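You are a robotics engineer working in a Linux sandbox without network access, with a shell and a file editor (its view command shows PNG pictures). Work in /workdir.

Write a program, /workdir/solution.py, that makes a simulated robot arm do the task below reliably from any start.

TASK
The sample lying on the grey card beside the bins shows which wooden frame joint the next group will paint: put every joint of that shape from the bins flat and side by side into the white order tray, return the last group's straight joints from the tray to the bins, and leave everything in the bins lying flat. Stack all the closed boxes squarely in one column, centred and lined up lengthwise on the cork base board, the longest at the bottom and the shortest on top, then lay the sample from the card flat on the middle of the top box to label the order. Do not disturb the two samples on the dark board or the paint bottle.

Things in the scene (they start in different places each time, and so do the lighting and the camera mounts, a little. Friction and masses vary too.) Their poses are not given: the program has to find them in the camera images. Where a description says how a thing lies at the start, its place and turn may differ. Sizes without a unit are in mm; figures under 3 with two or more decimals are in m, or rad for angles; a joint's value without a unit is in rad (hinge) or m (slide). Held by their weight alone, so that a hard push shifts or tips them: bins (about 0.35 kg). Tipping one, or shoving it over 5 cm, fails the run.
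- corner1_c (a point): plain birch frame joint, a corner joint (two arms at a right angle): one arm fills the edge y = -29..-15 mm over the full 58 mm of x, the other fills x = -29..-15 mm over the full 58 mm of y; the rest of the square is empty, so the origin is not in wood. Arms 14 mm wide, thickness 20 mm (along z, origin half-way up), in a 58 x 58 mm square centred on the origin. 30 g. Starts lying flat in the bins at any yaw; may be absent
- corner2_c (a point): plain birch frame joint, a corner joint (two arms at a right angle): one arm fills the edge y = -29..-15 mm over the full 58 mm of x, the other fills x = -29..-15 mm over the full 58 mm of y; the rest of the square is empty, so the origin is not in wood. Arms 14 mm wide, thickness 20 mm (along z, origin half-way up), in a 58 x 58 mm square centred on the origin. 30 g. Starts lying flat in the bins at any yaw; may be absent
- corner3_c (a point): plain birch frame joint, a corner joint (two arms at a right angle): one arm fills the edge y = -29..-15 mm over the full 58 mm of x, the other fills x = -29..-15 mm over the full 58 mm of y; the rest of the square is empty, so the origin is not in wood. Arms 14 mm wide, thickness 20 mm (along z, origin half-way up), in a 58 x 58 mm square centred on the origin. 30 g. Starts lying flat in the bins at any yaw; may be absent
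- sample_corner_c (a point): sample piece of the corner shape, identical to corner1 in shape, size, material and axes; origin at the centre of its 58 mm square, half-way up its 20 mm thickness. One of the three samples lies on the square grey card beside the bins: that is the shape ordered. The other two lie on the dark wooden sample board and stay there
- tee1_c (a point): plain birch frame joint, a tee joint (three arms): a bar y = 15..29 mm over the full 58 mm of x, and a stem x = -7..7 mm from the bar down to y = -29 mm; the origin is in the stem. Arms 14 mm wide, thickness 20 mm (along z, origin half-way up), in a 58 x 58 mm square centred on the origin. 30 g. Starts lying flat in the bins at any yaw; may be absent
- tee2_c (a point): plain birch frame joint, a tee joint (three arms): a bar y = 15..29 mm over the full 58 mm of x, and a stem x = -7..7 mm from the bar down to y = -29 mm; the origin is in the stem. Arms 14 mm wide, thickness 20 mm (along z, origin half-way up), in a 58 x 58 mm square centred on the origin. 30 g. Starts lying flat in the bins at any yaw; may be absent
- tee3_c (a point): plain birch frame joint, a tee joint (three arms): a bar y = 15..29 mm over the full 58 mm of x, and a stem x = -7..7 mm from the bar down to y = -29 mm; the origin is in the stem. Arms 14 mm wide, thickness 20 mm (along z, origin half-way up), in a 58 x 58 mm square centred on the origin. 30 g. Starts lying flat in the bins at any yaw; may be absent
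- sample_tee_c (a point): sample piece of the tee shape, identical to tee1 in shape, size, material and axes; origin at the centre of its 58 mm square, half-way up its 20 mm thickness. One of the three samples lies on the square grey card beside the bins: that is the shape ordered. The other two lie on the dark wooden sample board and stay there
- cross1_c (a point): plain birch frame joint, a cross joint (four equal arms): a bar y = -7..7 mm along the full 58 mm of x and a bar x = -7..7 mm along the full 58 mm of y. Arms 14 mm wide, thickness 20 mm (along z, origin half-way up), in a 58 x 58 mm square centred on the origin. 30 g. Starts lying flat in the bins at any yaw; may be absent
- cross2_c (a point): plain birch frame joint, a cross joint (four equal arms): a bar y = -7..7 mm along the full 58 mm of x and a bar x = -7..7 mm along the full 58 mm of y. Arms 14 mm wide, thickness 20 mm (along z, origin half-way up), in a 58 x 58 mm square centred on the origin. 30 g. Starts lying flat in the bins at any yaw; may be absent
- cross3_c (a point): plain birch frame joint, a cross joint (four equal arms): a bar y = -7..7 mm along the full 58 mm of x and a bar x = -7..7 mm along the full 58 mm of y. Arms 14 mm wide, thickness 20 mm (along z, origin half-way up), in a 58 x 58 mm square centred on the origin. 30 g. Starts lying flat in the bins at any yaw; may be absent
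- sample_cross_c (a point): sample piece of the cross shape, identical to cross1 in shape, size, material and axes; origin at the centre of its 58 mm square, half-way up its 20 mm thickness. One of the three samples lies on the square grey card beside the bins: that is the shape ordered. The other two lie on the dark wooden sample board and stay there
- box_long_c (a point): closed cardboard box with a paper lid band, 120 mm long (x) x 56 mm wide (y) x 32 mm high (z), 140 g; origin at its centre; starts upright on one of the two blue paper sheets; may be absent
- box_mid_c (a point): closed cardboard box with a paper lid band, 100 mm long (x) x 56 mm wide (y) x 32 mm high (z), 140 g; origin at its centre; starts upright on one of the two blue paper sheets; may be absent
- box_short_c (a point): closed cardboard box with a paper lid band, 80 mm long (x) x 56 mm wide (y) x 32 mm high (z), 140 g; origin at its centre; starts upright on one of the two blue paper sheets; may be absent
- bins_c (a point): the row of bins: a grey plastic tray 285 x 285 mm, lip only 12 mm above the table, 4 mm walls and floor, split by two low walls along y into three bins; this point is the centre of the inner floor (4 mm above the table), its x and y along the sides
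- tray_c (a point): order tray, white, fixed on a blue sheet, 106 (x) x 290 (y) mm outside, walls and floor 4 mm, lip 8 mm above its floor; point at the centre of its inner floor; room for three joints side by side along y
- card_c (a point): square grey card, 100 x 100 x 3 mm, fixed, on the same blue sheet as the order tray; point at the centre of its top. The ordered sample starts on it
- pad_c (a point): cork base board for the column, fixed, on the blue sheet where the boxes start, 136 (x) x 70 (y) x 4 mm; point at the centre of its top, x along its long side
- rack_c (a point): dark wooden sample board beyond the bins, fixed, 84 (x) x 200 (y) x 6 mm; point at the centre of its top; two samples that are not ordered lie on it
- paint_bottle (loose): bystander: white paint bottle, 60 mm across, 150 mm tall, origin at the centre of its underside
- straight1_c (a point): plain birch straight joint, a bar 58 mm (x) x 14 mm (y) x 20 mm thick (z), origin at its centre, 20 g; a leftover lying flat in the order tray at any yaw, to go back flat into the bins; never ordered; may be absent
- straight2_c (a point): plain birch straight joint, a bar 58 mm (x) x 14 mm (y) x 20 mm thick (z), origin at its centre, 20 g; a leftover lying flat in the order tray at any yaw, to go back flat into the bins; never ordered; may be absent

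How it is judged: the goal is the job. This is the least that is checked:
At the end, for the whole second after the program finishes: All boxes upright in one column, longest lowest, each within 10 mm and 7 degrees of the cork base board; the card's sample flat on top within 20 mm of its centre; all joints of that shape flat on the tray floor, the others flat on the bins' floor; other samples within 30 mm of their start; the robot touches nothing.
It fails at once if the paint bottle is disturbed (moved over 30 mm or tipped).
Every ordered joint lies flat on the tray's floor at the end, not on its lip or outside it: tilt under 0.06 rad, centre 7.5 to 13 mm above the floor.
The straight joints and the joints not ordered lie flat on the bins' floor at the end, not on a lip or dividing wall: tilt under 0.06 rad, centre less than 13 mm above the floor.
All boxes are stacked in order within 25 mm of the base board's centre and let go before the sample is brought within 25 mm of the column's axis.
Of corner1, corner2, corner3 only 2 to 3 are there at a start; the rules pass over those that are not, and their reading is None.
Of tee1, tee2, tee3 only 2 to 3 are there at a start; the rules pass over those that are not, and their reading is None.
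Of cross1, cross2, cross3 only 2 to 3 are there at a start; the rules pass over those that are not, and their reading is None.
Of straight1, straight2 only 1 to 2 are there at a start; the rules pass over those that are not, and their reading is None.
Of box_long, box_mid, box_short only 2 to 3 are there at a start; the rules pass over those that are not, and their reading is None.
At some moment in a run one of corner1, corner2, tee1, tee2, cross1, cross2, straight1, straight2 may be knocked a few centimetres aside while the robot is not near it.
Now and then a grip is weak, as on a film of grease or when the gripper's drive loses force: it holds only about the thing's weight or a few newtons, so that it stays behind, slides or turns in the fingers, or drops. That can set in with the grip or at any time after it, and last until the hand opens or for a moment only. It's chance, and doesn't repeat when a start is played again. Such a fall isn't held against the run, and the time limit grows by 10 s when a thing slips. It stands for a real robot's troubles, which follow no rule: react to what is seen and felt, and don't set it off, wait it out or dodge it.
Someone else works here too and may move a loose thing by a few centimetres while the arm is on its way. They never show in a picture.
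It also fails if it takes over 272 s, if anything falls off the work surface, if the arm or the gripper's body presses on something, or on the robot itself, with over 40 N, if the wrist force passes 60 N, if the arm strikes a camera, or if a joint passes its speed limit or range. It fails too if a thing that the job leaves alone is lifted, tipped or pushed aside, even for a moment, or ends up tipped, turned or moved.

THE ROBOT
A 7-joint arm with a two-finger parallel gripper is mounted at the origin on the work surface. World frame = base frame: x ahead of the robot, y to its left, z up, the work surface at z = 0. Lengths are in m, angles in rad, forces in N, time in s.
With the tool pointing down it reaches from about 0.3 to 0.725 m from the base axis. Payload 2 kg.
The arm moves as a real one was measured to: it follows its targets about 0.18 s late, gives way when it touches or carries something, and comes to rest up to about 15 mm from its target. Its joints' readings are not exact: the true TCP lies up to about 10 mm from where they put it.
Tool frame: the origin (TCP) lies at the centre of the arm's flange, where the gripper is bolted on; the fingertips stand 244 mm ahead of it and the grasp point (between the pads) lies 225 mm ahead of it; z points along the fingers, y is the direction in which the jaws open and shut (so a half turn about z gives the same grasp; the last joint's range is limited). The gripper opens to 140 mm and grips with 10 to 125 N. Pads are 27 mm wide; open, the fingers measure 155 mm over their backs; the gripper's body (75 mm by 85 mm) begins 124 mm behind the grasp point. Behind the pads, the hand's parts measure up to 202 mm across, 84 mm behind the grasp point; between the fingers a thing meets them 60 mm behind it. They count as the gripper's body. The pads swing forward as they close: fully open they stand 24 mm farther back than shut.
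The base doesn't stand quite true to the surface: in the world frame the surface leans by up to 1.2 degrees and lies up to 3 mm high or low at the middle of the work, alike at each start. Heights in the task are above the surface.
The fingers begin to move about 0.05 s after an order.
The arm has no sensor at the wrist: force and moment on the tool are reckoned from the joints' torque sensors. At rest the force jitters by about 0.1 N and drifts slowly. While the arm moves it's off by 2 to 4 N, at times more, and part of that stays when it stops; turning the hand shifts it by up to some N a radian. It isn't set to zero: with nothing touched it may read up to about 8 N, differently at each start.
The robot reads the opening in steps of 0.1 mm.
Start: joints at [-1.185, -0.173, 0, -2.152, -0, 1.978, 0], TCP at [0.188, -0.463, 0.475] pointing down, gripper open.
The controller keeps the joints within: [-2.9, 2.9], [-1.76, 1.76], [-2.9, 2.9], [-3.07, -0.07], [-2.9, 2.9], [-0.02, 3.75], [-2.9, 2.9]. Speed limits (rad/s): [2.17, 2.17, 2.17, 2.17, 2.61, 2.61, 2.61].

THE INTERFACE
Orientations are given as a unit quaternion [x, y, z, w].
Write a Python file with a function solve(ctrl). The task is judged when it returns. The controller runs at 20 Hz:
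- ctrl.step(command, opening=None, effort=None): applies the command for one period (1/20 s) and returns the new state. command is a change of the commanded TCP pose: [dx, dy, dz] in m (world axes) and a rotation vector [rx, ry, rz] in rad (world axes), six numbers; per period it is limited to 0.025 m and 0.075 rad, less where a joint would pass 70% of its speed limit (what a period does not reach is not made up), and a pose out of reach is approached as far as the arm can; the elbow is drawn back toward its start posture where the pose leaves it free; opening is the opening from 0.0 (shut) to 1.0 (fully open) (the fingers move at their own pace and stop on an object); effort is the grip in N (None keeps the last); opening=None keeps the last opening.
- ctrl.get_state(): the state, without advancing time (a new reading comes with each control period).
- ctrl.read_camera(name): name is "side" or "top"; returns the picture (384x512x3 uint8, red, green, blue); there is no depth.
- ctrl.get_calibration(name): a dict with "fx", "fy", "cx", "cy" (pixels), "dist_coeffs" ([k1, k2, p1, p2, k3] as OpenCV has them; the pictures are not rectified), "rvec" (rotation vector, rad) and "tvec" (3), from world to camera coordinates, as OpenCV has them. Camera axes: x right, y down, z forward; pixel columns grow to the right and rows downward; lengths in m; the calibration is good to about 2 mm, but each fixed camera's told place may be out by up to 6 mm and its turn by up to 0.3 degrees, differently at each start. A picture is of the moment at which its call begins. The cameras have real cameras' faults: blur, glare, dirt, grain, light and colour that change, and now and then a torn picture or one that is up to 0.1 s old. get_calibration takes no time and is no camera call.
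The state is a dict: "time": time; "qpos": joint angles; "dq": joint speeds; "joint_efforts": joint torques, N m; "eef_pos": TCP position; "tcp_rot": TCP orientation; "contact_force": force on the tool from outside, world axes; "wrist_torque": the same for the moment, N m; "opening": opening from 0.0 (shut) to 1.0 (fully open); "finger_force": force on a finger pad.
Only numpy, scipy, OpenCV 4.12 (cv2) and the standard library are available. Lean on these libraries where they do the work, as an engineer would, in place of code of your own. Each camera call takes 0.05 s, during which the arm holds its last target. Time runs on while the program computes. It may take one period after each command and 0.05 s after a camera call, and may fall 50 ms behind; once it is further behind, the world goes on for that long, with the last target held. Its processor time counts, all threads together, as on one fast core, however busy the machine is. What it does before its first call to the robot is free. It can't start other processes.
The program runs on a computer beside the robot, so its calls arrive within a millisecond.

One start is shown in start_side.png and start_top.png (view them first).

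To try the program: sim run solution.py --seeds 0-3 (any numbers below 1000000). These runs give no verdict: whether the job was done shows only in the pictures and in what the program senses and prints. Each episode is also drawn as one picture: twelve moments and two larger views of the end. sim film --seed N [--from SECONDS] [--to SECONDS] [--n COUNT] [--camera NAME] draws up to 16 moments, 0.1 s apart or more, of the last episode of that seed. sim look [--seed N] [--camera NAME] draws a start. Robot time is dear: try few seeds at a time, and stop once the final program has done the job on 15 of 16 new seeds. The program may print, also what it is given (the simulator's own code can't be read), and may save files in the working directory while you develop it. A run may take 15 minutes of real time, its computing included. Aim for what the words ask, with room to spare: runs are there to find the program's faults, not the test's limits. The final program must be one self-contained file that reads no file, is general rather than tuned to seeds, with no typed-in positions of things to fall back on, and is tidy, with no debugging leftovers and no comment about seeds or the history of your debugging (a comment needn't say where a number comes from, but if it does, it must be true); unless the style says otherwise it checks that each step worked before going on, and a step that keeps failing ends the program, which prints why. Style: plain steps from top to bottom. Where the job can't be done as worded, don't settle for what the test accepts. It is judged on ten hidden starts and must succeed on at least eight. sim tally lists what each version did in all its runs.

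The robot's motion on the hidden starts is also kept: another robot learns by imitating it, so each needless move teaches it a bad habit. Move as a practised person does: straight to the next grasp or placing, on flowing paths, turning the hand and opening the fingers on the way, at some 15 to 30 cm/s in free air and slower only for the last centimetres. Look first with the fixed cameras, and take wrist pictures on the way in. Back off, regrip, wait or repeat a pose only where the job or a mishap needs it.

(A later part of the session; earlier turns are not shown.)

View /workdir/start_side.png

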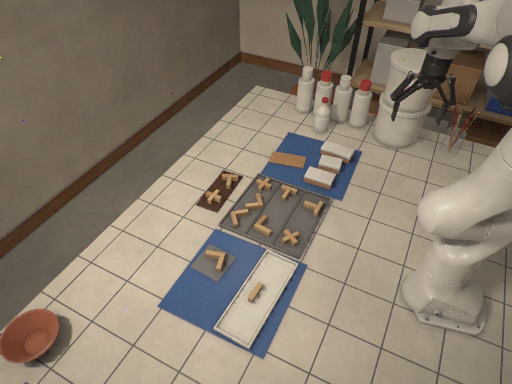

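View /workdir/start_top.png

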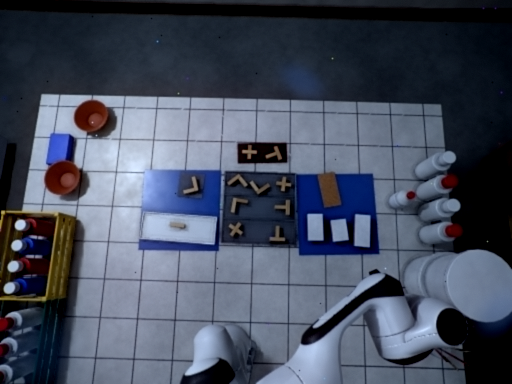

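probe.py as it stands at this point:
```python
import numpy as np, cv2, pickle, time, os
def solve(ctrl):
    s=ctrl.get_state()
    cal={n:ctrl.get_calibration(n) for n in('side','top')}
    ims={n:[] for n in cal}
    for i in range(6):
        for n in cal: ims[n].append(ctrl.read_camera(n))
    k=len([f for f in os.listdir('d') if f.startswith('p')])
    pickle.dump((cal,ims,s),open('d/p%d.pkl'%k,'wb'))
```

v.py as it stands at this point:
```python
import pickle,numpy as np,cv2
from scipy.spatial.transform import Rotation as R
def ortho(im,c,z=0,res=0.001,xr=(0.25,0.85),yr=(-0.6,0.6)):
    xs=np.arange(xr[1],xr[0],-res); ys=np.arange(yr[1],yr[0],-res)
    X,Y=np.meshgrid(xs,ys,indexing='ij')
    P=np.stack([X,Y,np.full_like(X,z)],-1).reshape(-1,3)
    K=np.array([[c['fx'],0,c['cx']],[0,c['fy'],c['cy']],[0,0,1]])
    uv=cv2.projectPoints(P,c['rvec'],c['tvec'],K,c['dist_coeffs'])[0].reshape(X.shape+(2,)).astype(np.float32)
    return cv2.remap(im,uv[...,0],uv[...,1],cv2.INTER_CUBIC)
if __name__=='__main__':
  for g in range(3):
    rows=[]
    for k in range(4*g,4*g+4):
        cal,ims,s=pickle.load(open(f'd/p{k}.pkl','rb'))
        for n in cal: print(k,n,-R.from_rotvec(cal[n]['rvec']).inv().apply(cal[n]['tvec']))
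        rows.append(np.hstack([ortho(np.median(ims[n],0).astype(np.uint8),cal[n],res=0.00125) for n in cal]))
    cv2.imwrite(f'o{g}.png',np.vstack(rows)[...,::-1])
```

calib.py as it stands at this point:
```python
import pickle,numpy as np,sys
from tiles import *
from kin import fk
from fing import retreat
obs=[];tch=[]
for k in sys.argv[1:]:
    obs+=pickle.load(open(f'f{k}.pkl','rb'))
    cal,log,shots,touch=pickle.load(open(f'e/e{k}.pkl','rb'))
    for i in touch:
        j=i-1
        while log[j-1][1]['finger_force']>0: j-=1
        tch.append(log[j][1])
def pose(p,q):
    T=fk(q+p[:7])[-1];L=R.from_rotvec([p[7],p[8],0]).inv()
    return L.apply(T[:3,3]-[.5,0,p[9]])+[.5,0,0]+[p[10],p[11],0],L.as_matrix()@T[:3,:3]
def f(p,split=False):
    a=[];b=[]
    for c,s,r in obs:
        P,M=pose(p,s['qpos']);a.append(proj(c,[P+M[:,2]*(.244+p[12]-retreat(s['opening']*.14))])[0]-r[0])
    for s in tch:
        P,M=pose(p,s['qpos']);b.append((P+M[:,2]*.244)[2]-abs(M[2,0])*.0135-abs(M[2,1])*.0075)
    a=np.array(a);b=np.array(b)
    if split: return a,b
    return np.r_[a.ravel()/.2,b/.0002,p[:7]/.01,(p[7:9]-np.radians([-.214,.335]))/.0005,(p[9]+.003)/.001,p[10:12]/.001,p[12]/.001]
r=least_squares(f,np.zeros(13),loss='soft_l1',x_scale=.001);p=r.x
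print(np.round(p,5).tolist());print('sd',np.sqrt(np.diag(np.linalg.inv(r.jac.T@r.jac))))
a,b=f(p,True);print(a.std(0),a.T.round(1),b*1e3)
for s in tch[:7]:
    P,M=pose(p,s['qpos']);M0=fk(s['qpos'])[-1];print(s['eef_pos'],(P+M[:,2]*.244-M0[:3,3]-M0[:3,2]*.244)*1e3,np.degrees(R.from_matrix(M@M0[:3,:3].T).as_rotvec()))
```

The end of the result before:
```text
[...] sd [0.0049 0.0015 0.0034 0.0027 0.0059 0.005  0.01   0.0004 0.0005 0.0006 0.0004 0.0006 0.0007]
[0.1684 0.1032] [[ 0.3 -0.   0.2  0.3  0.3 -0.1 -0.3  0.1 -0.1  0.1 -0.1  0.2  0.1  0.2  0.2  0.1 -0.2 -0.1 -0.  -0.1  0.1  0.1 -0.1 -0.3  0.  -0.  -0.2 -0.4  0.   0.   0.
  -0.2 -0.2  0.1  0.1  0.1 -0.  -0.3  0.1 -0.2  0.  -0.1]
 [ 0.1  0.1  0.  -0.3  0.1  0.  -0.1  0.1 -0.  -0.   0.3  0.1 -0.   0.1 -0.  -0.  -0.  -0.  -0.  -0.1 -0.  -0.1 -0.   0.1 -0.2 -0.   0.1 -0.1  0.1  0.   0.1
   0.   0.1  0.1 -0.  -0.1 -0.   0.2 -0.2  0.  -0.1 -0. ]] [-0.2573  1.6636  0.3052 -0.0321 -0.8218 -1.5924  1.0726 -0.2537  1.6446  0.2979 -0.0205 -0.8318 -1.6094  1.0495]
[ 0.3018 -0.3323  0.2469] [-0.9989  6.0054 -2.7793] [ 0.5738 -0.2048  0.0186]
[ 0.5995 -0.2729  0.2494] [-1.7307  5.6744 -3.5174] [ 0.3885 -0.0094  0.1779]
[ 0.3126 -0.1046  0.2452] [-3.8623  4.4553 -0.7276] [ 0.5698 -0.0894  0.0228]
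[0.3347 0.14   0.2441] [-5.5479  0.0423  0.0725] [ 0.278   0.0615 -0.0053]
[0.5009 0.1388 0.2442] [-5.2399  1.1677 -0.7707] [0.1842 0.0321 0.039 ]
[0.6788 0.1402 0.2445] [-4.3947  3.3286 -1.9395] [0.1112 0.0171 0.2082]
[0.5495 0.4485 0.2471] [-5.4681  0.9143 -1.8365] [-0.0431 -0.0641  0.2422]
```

```bash
cd /workdir; sed -i 's/b.append((P+M\[:,2\]\*.244)\[2\]/b.append(-p[13]*(P[0]>.53 and abs(P[1])>.25)+(P+M[:,2]*.244)[2]/; s/np.zeros(13)/np.zeros(14)/' calib.py; python3 calib.py 0 1
```

```text
[0.00326, 0.00423, -0.00111, -0.00892, 0.01671, 0.0046, -3e-05, -0.00408, 0.00575, -0.00456, 0.00081, 6e-05, -0.00012, 0.00301]
sd [0.0044 0.001  0.003  0.0026 0.0057 0.0045 0.01   0.0002 0.0005 0.0004 0.0004 0.0006 0.0007 0.0002]
[0.1656 0.1195] [[ 0.3 -0.   0.2  0.2  0.4  0.  -0.2  0.  -0.1 -0.  -0.1  0.1  0.2  0.2  0.2  0.1 -0.2 -0.  -0.  -0.   0.1  0.  -0.1 -0.3 -0.1  0.  -0.1 -0.3 -0.1  0.1 -0.1
  -0.2 -0.3  0.2  0.1  0.2  0.  -0.2  0.1 -0.2  0.  -0.1]
 [ 0.1  0.  -0.2 -0.4  0.1 -0.   0.   0.  -0.  -0.   0.2  0.  -0.2  0.1  0.   0.1  0.1  0.  -0.  -0.1  0.  -0.1 -0.1 -0.1 -0.4  0.1  0.   0.   0.1  0.   0.1
  -0.1  0.1 -0.1  0.   0.   0.1  0.3 -0.1  0.  -0.1  0. ]] [-0.0362  0.0019  0.1139 -0.0178 -0.0834  0.0202  0.0189 -0.0327 -0.0166  0.1064 -0.0063 -0.0935  0.0087 -0.0042]
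[ 0.3018 -0.3323  0.2469] [-0.913   5.9428 -2.4664] [ 0.9239 -0.3539 -0.706 ]
[ 0.5995 -0.2729  0.2494] [-1.6257  6.4558 -2.1441] [ 1.064  -0.1479 -0.5077]
[ 0.3126 -0.1046  0.2452] [-3.8973  3.8178 -0.8697] [ 0.8056 -0.0135 -0.7379]
[0.3347 0.14   0.2441] [-5.163  -0.1612  0.1321] [ 0.4617  0.2778 -0.7474]
[0.5009 0.1388 0.2442] [-5.2041  1.7015  0.0826] [ 0.6061  0.289  -0.6688]
[0.6788 0.1402 0.2445] [-4.7705  4.1614 -0.2466] [ 0.8231  0.3049 -0.4659]
[0.5495 0.4485 0.2471] [-6.1603  1.4043  0.0913] [ 0.4814  0.525  -0.4281]
```

```bash
cd /workdir; for i in $(seq 12 35); do sim run probe.py --seeds $i >/dev/null; done; ls d | wc -l
cat > v2.py <<'E'
import pickle,numpy as np,cv2,sys
from v import ortho
rows=[]
for k in range(12,36):
    cal,ims,s=pickle.load(open(f'd/p{k}.pkl','rb'))
    rows.append(np.hstack([ortho(np.median(ims[n],0).astype(np.uint8),cal[n],res=0.0028,yr=(-.72,.62)) for n in cal]))
cv2.imwrite('o.png',np.vstack([np.hstack(rows[i:i+2]) for i in range(0,24,2)])[...,::-1])
for k in range(36):
    cal,ims,s=pickle.load(open(f'd/p{k}.pkl','rb'))
    for n in cal:
        a=np.array(ims[n],float);m=np.median(a,0)
        print(k,n,a[:,150:330,130:380].mean((1,2,3)).round(1),(a-m)[:,150:330,130:380].std((1,2,3)).round(1),end=' | ')
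    print()
E
python3 v2.py
```

View /workdir/o.png

```text
36
0 side [127.3 127.3 127.3 127.3 127.3 127.3] [0.9 0.9 0.9 0.9 0.9 0.9] | 0 top [135.9 135.9 135.9 135.9 135.9 135.9] [0.8 0.8 0.8 0.8 0.8 0.8] | 
1 side [146.1 146.3 146.6 146.6 146.3 146.1] [2.2 2.7 3.3 3.2 2.7 2.2] | 1 top [148.7 148.7 148.7 148.7 148.7 148.7] [0.8 0.8 0.8 0.8 0.8 0.8] | 
2 side [126.9 126.9 126.9 126.9 126.9 126.9] [0.9 0.9 0.9 0.9 0.9 0.9] | 2 top [97.9 97.4 96.8 96.8 97.6 98.1] [3.5 4.3 4.9 4.4 4.3 3.7] | 
3 side [114.9 114.9 114.9 114.9 114.9 114.9] [1.1 1.1 1.1 1.1 1.1 1.1] | 3 top [116.8 117.  117.  116.9 116.8 116.8] [1.2 1.2 1.2 1.2 1.2 1.2] | 
4 side [103.9 104.1 104.2 104.3 103.9 103.7] [3.8 4.  4.1 4.1 4.  3.8] | 4 top [130.3 128.9 128.3 129.2 130.4 130.5] [5.  7.2 8.3 8.1 7.1 5.1] | 
5 side [166.5 166.5 166.4 166.4 166.4 166.5] [1.2 1.3 1.3 1.3 1.3 1.2] | 5 top [163.8 163.8 163.8 163.8 163.8 163.8] [0.7 0.8 0.8 0.8 0.8 0.8] | 
6 side [114.5 115.2 114.2 112.7 112.  113.6] [4.3 5.2 6.5 6.4 5.2 4.3] | 6 top [125.2 126.2 126.9 126.4 125.4 125.6] [4.9 6.3 7.  6.6 6.3 5.2] | 
7 side [149.6 149.9 150.1 150.  149.7 149.6] [2.  2.4 2.8 2.8 2.4 2. ] | 7 top [106.5 106.6 106.8 106.9 106.7 106.5] [1.1 1.2 1.4 1.3 1.2 1.2] | 
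8 side [131.4 131.4 131.5 131.4 131.5 131.4] [1. 1. 1. 1. 1. 1.] | 8 top [92.7 92.5 94.3 95.8 95.3 93.2] [ 7.3  8.1 11.  10.8  7.9  7.3] | 
9 side [128.1 128.  128.  128.  128.1 128.1] [1.2 1.3 1.4 1.4 1.3 1.2] | 9 top [206.1 205.9 206.1 206.2 206.5 206.3] [4.  3.9 3.9 3.9 4.  4. ] | 
10 side [119.1 119.  119.7 120.4 120.1 119.3] [5.1 6.1 7.7 7.8 6.1 5.1] | 10 top [148.4 148.4 148.4 148.4 148.4 148.4] [1.1 1.1 1.1 1.1 1.1 1.1] | 
11 side [145.2 146.5 148.  148.2 146.6 145.1] [13.2 16.6 20.7 19.8 16.1 13.2] | 11 top [212.8 215.  218.9 217.1 214.  212.8] [13.7 19.1 21.3 22.5 19.9 13.7] | 
12 side [110.9 109.9 109.7 110.7 111.5 111.2] [6.  7.6 9.  9.3 7.6 5.8] | 12 top [142.1 142.1 142.1 142.1 142.  142.1] [1.2 1.2 1.2 1.2 1.2 1.2] | 
13 side [109.7 109.7 109.7 109.7 109.7 109.7] [0.9 0.9 0.9 0.9 0.9 0.9] | 13 top [105.  105.2 105.  105.1 105.1 105.1] [2.7 2.6 2.6 2.6 2.6 2.6] | 
14 side [161.7 161.7 161.6 161.5 161.5 161.7] [1.6 1.6 1.9 1.8 1.6 1.6] | 14 top [126.8 124.7 121.  121.2 124.2 126.6] [14.6 19.7 25.4 23.1 19.7 15.4] | 
15 side [118.3 118.4 118.6 118.7 118.5 118.3] [1.7 1.9 2.3 2.3 1.9 1.7] | 15 top [118.8 118.8 118.8 118.8 118.8 118.8] [1. 1. 1. 1. 1. 1.] | 
16 side [130.7 130.7 130.7 130.7 130.7 130.6] [1.2 1.2 1.2 1.2 1.2 1.2] | 16 top [131.7 132.  131.8 131.9 131.8 131.7] [2.9 2.9 2.9 2.9 2.9 2.9] | 
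17 side [123.  123.  123.  122.8 122.8 123. ] [3.2 3.3 3.4 3.4 3.3 3.2] | 17 top [139.7 139.7 140.7 141.5 141.1 139.9] [5.1 5.6 7.6 7.5 5.5 5.1] | 
18 side [148.2 148.2 148.2 148.2 148.2 148.2] [1.3 1.3 1.3 1.3 1.3 1.3] | 18 top [196.3 196.3 196.3 196.3 196.4 196.3] [0.8 0.9 0.9 0.9 0.9 0.9] | 
19 side [122.1 122.1 122.1 122.1 122.1 122.1] [0.9 0.9 0.9 0.9 0.9 0.9] | 19 top [100.8 100.8 100.8 100.8 100.8 100.8] [0.9 0.8 0.8 0.9 0.8 0.8] | 
20 side [106.3 106.3 106.3 106.3 106.3 106.3] [1. 1. 1. 1. 1. 1.] | 20 top [137.1 140.2 138.7 131.8 130.4 135.7] [23.4 28.6 33.6 39.1 33.  23. ] | 
21 side [132.  131.8 131.7 132.1 131.8 131.8] [4. 4. 4. 4. 4. 4.] | 21 top [127.  127.3 127.3 126.9 126.7 126.9] [1.5 1.6 1.8 2.  1.7 1.4] | 
22 side [122.7 122.6 122.7 122.8 122.8 122.7] [1.1 1.2 1.2 1.3 1.2 1.1] | 22 top [106.4 110.5 110.9 106.5 102.7 104.9] [16.2 21.5 23.8 26.1 22.9 15.8] | 
23 side [126.6 126.6 126.8 126.9 126.8 126.6] [1.7 1.8 2.  2.  1.8 1.7] | 23 top [96.5 96.5 96.5 96.5 96.5 96.5] [0.8 0.8 0.8 0.8 0.8 0.8] | 
24 side [108.5 108.3 107.8 107.7 108.1 108.5] [2.9 3.6 4.4 4.3 3.5 2.9] | 24 top [81.7 81.7 81.7 81.7 81.7 81.7] [0.8 0.8 0.8 0.8 0.8 0.8] | 
25 side [126.1 125.3 125.9 127.  127.4 126.6] [ 7.1  8.6 10.5 10.9  8.6  6.9] | 25 top [126.4 126.7 126.7 126.8 126.6 126.4] [2.6 2.8 2.9 2.8 2.8 2.6] | 
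26 side [163.5 163.6 163.7 163.7 163.6 163.5] [1.1 1.3 1.4 1.4 1.3 1.1] | 26 top [128.8 128.8 128.9 128.9 128.8 128.8] [0.9 1.  0.9 0.9 0.9 0.9] | 
27 side [123.1 123.  123.4 124.  123.9 123.3] [3.8 4.3 5.3 5.4 4.3 3.7] | 27 top [109.5 109.5 110.5 111.3 110.9 109.8] [4.6 5.  6.8 6.8 4.9 4.6] | 
28 side [120.2 120.3 120.3 120.2 120.1 120.1] [1.1 1.2 1.3 1.3 1.2 1.1] | 28 top [70.8 70.9 70.8 70.5 70.4 70.7] [1.3 1.4 1.6 1.7 1.5 1.3] | 
29 side [125.9 126.8 126.8 125.9 125.1 125.6] [5.5 7.1 8.5 8.8 7.2 5.5] | 29 top [97.4 97.4 97.4 97.4 97.4 97.4] [0.8 0.8 0.8 0.8 0.8 0.8] | 
30 side [128.5 128.5 128.5 128.5 128.5 128.5] [0.9 0.9 0.9 0.9 0.9 0.9] | 30 top [107.  107.6 106.  104.2 104.6 106.5] [ 7.2  7.8 10.1 11.1  8.1  6.9] | 
31 side [175.4 175.4 175.4 175.4 175.4 175.4] [0.7 0.7 0.7 0.7 0.7 0.7] | 31 top [136.3 135.8 135.9 136.4 136.3 135.9] [3.7 3.8 4.  4.  3.8 3.6] | 
32 side [127.3 127.3 126.8 126.5 126.7 127.2] [3.  3.6 4.5 4.5 3.6 3. ] | 32 top [79.9 78.6 77.3 77.8 79.3 80. ] [ 7.4 10.5 12.8 11.8 10.4  7.8] | 
33 side [117.7 117.8 119.2 120.1 119.6 118. ] [ 9.6 11.4 14.3 14.6 11.7  9.5] | 33 top [103.  103.4 103.3 102.8 102.6 102.8] [2.5 3.2 3.6 4.  3.3 2.4] | 
34 side [117.8 117.8 117.8 117.8 117.8 117.8] [0.9 0.9 0.9 0.9 0.9 0.9] | 34 top [104.5 104.  103.9 104.3 104.7 104.6] [1.9 2.6 2.8 2.9 2.6 1.8] | 
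35 side [121.3 121.3 121.3 121.3 121.3 121.3] [0.9 0.9 0.9 0.9 0.9 0.9] | 35 top [126.3 126.8 125.6 124.3 124.5 125.9] [5.4 5.9 7.7 8.1 6.  5.3] |
```

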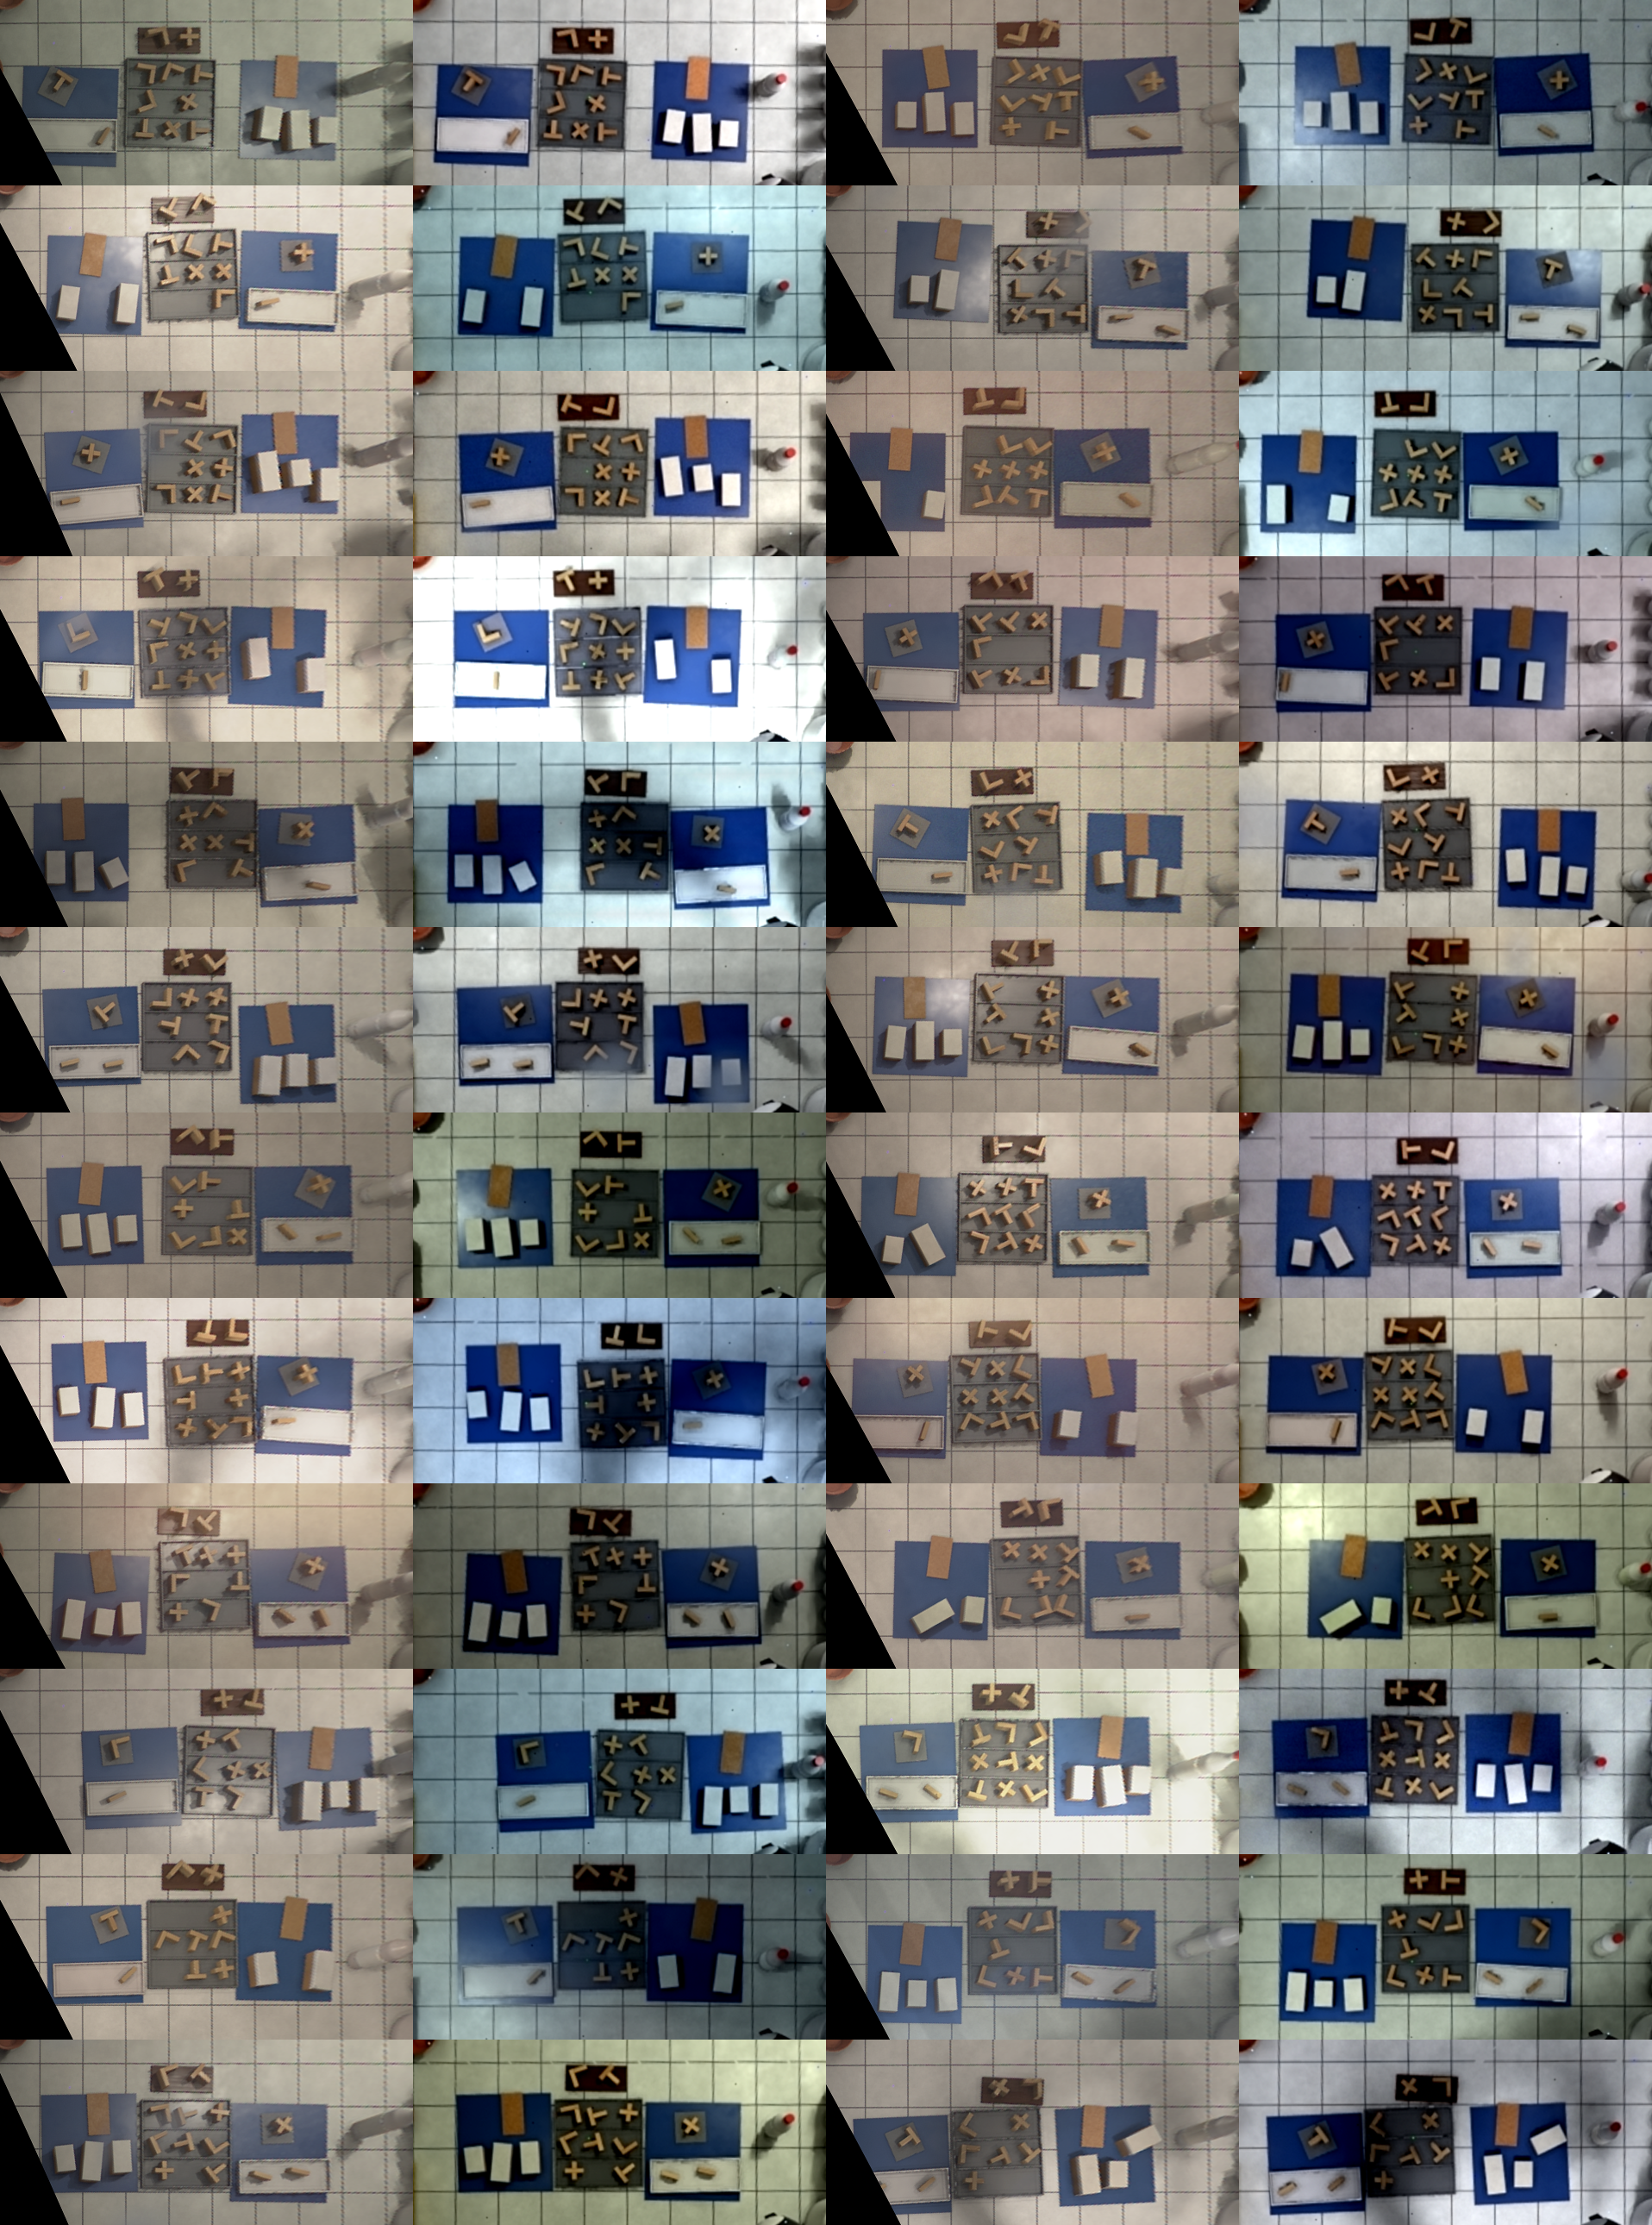

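```bash
cd /workdir; cat > v3.py <<'E'
import pickle,numpy as np,cv2,sys
from v import ortho
rows=[]
for k in [11,12,20,22,25,26,28,32,34,14]:
    cal,ims,s=pickle.load(open(f'd/p{k}.pkl','rb'));r=[]
    for n in cal:
        o=ortho(ims[n][2],cal[n],res=0.0025,yr=(-.6,.6),xr=(.28,.8)).astype(np.float32)
        w=(o[...,0]-o[...,2])/(o[...,0]+o[...,2]+30);w-=np.median(w)
        r+=[o.astype(np.uint8),cv2.cvtColor(np.clip(128+w*500,0,255).astype(np.uint8),cv2.COLOR_GRAY2RGB)]
    rows.append(np.hstack(r))
cv2.imwrite('o.png',np.vstack(rows)[...,::-1])
cal,ims,s=pickle.load(open(f'd/p20.pkl','rb'));c2,i2,s=pickle.load(open(f'd/p11.pkl','rb'))
cv2.imwrite('o2.png',np.vstack([np.hstack(ims['top'][:3]),np.hstack(i2['side'][:3])])[...,::-1])
E
python3 v3.py
```

View /workdir/o.png

View /workdir/o2.png

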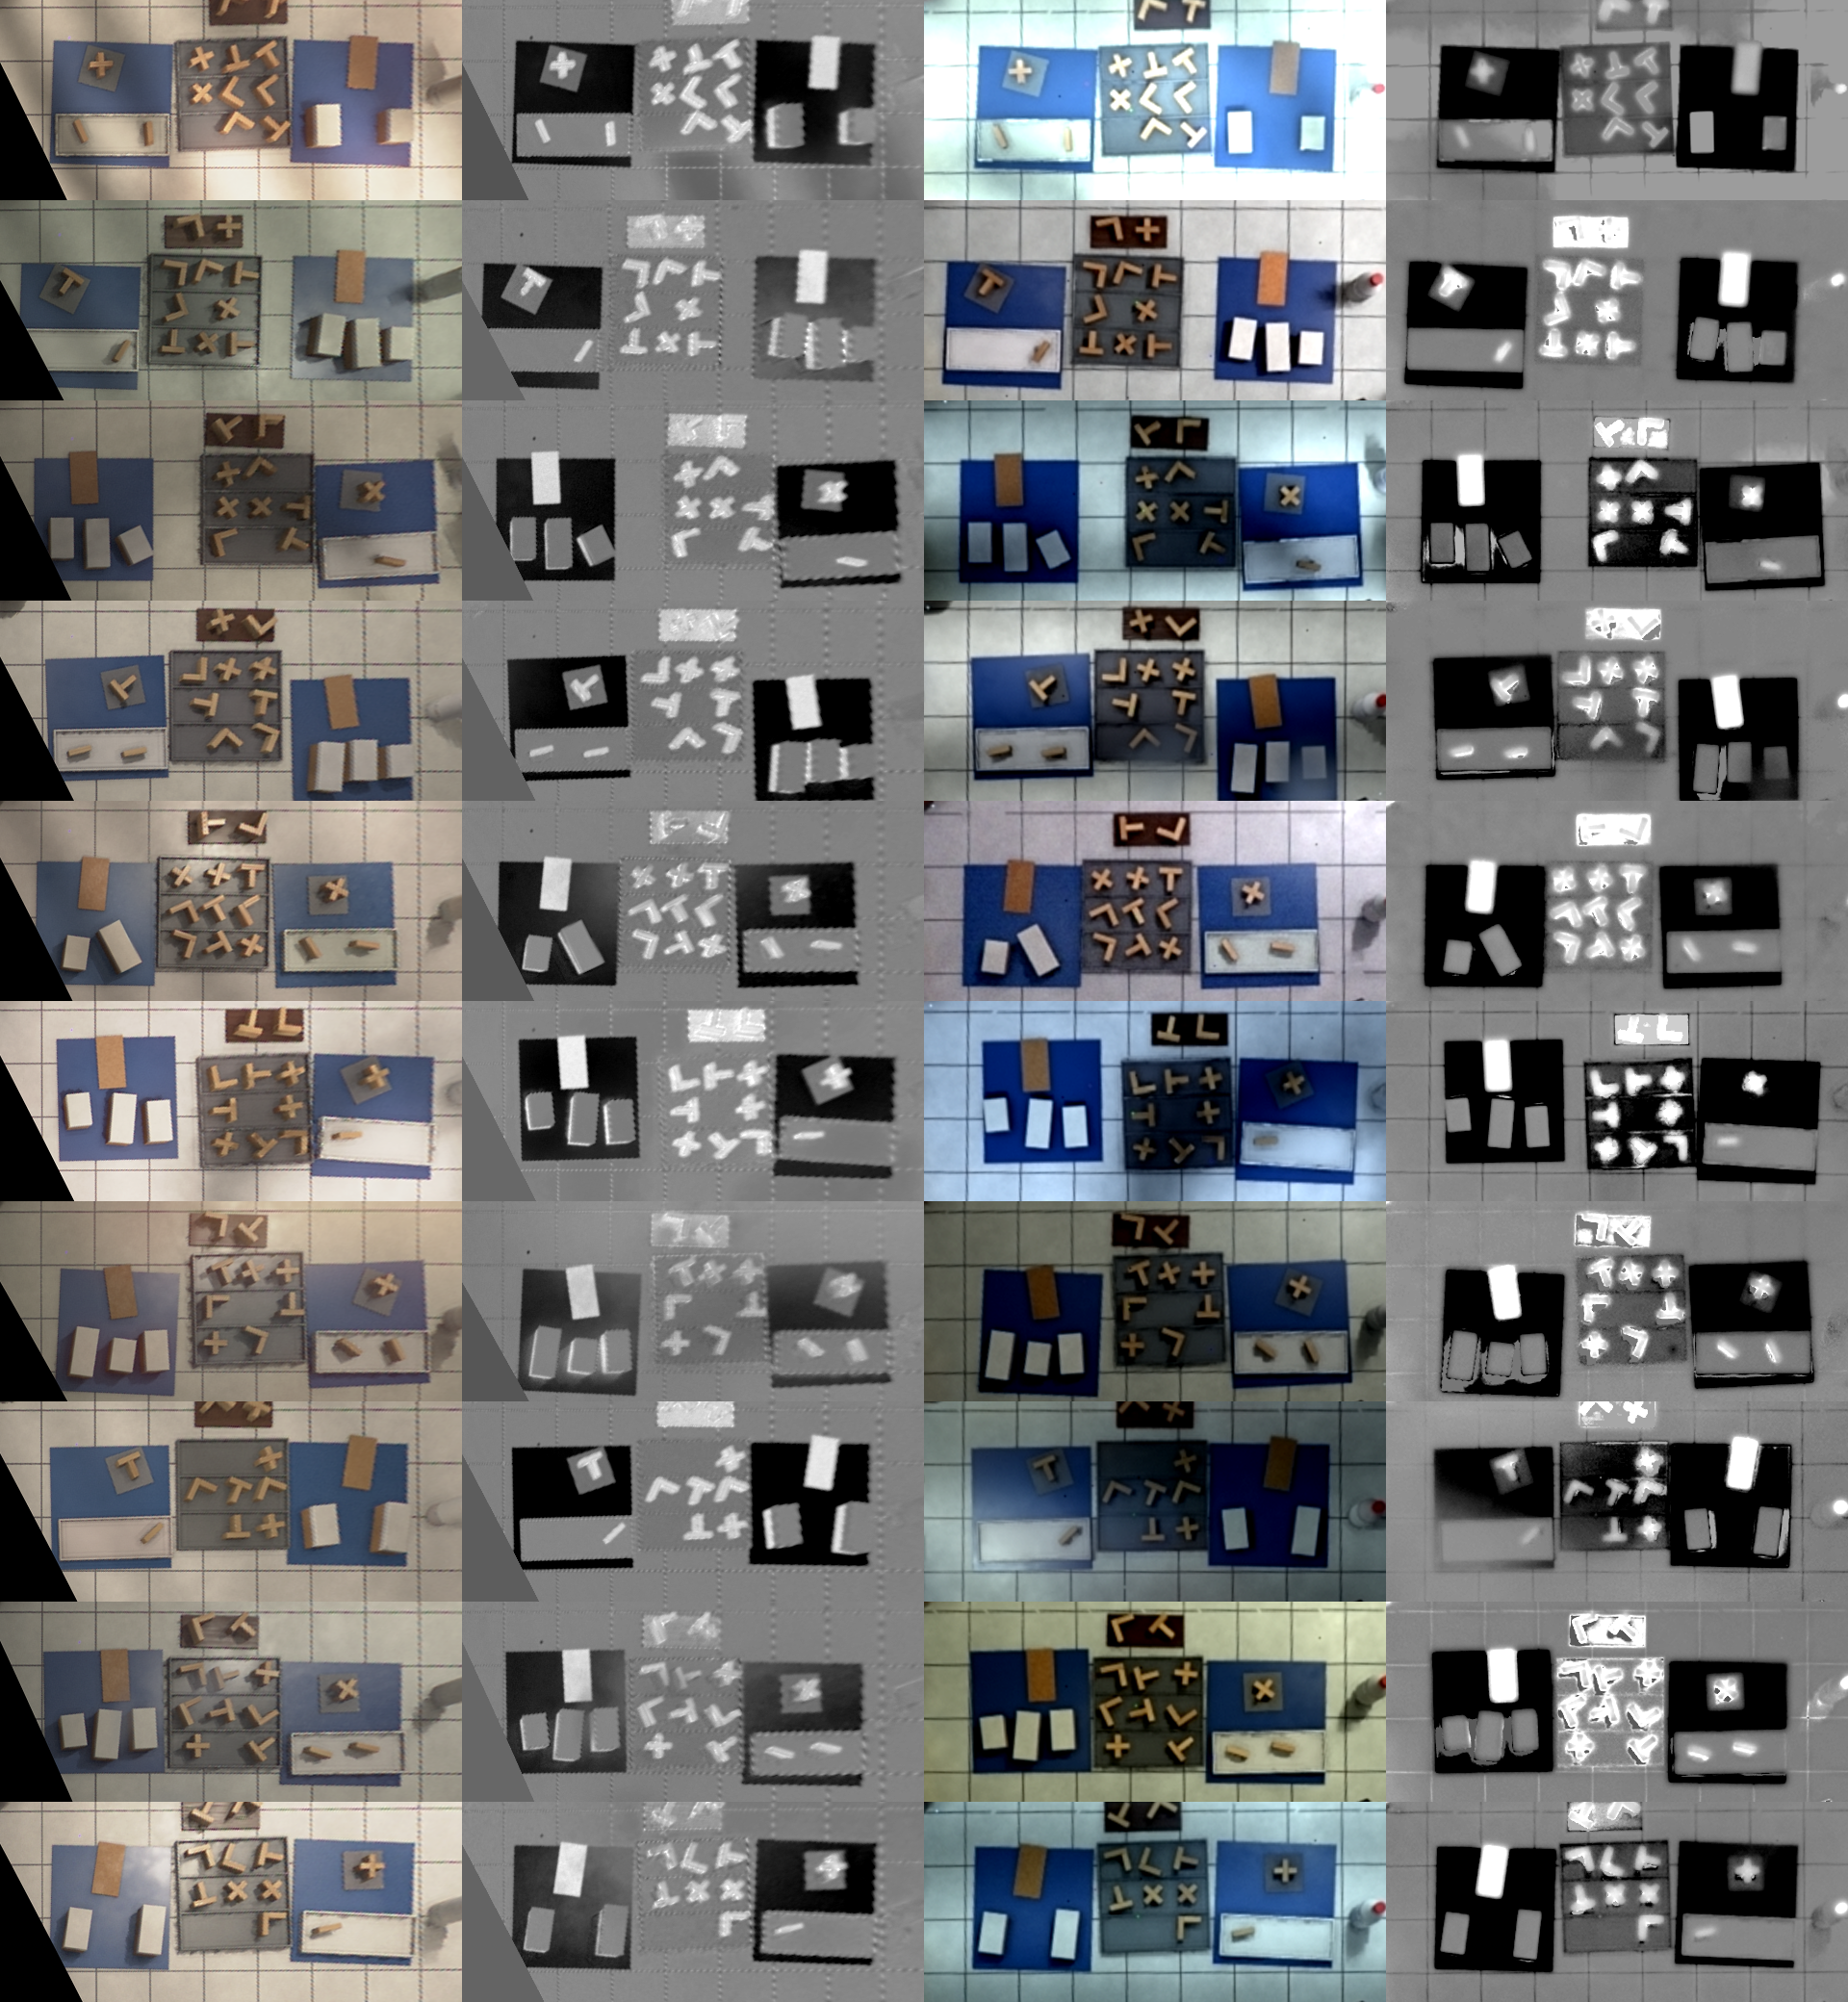

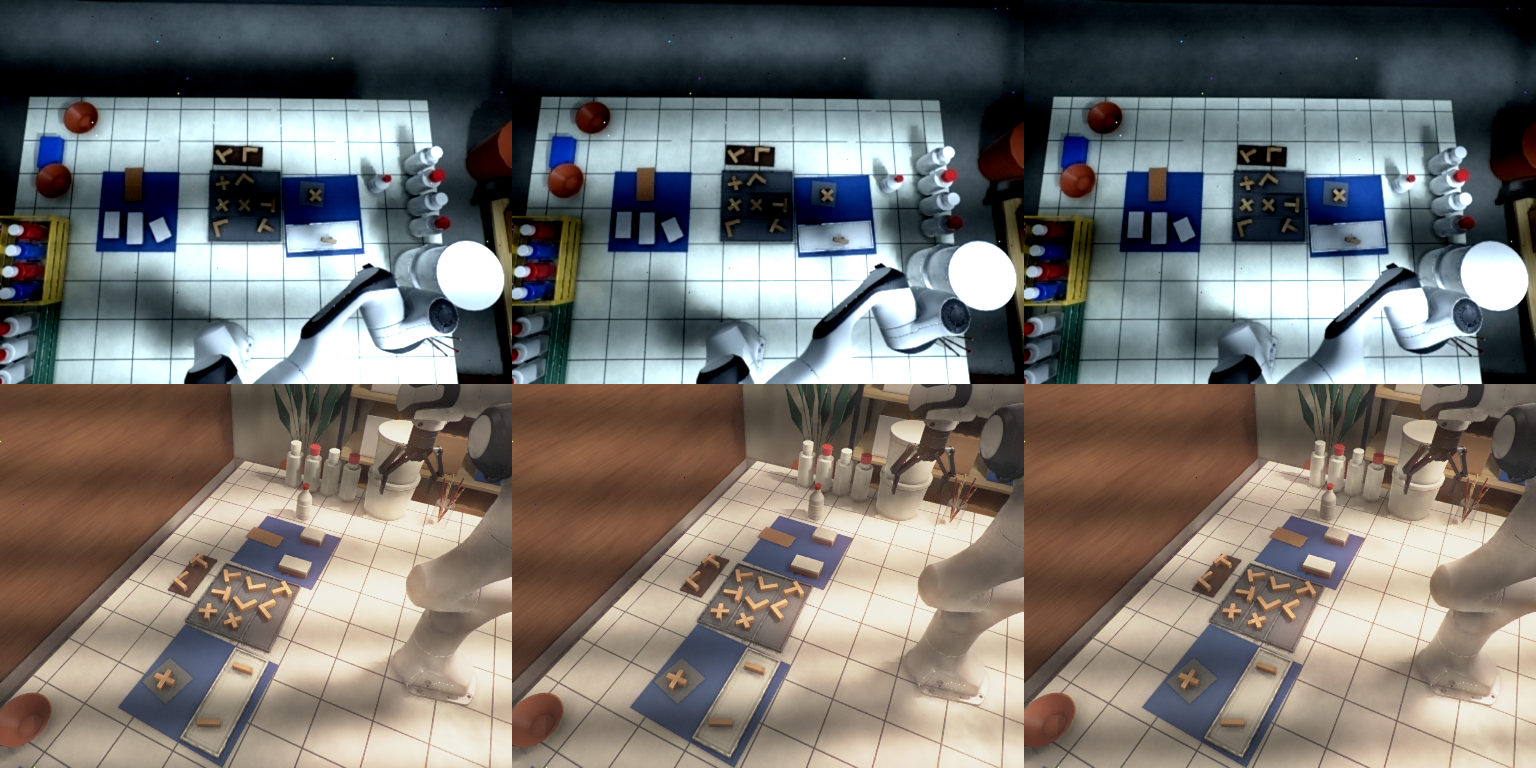

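```bash
cd /workdir; cat > v4.py <<'E'
import pickle,numpy as np,cv2
from v import ortho
rows=[]
for k in(0,1):
    cal,log,shots,touch=pickle.load(open(f'e/e{k}.pkl','rb'))
    rows.append(np.hstack([ortho(shots[i][1]['top'][0],cal['top'],res=.001,xr=(.33,.7),yr=(-.58,.06)) for i in(0,14,-1)]))
cv2.imwrite('o.png',np.vstack(rows)[...,::-1])
E
python3 v4.py; sim film --seed 0 --from 47.7 --to 48.5 --n 8 --camera top; sim tally
```

View /workdir/o.png

```text
picture: /workdir/pics/part_0_0.png
version 1, probe.py: 2 runs, on seeds 0-1; peak wrist force 0 N, highest fall 0 mm, largest shift of a thing to be left alone 0 mm
version 2, probe.py: 36 runs, on seeds 0-35; peak wrist force 0 N, highest fall 0 mm, largest shift of a thing to be left alone 0 mm
version 3, exp1.py: 2 runs, on seeds 0,2; peak wrist force 14 N, highest fall 0 mm, largest shift of a thing to be left alone 0 mm
The program as it stands hasn't run.
```

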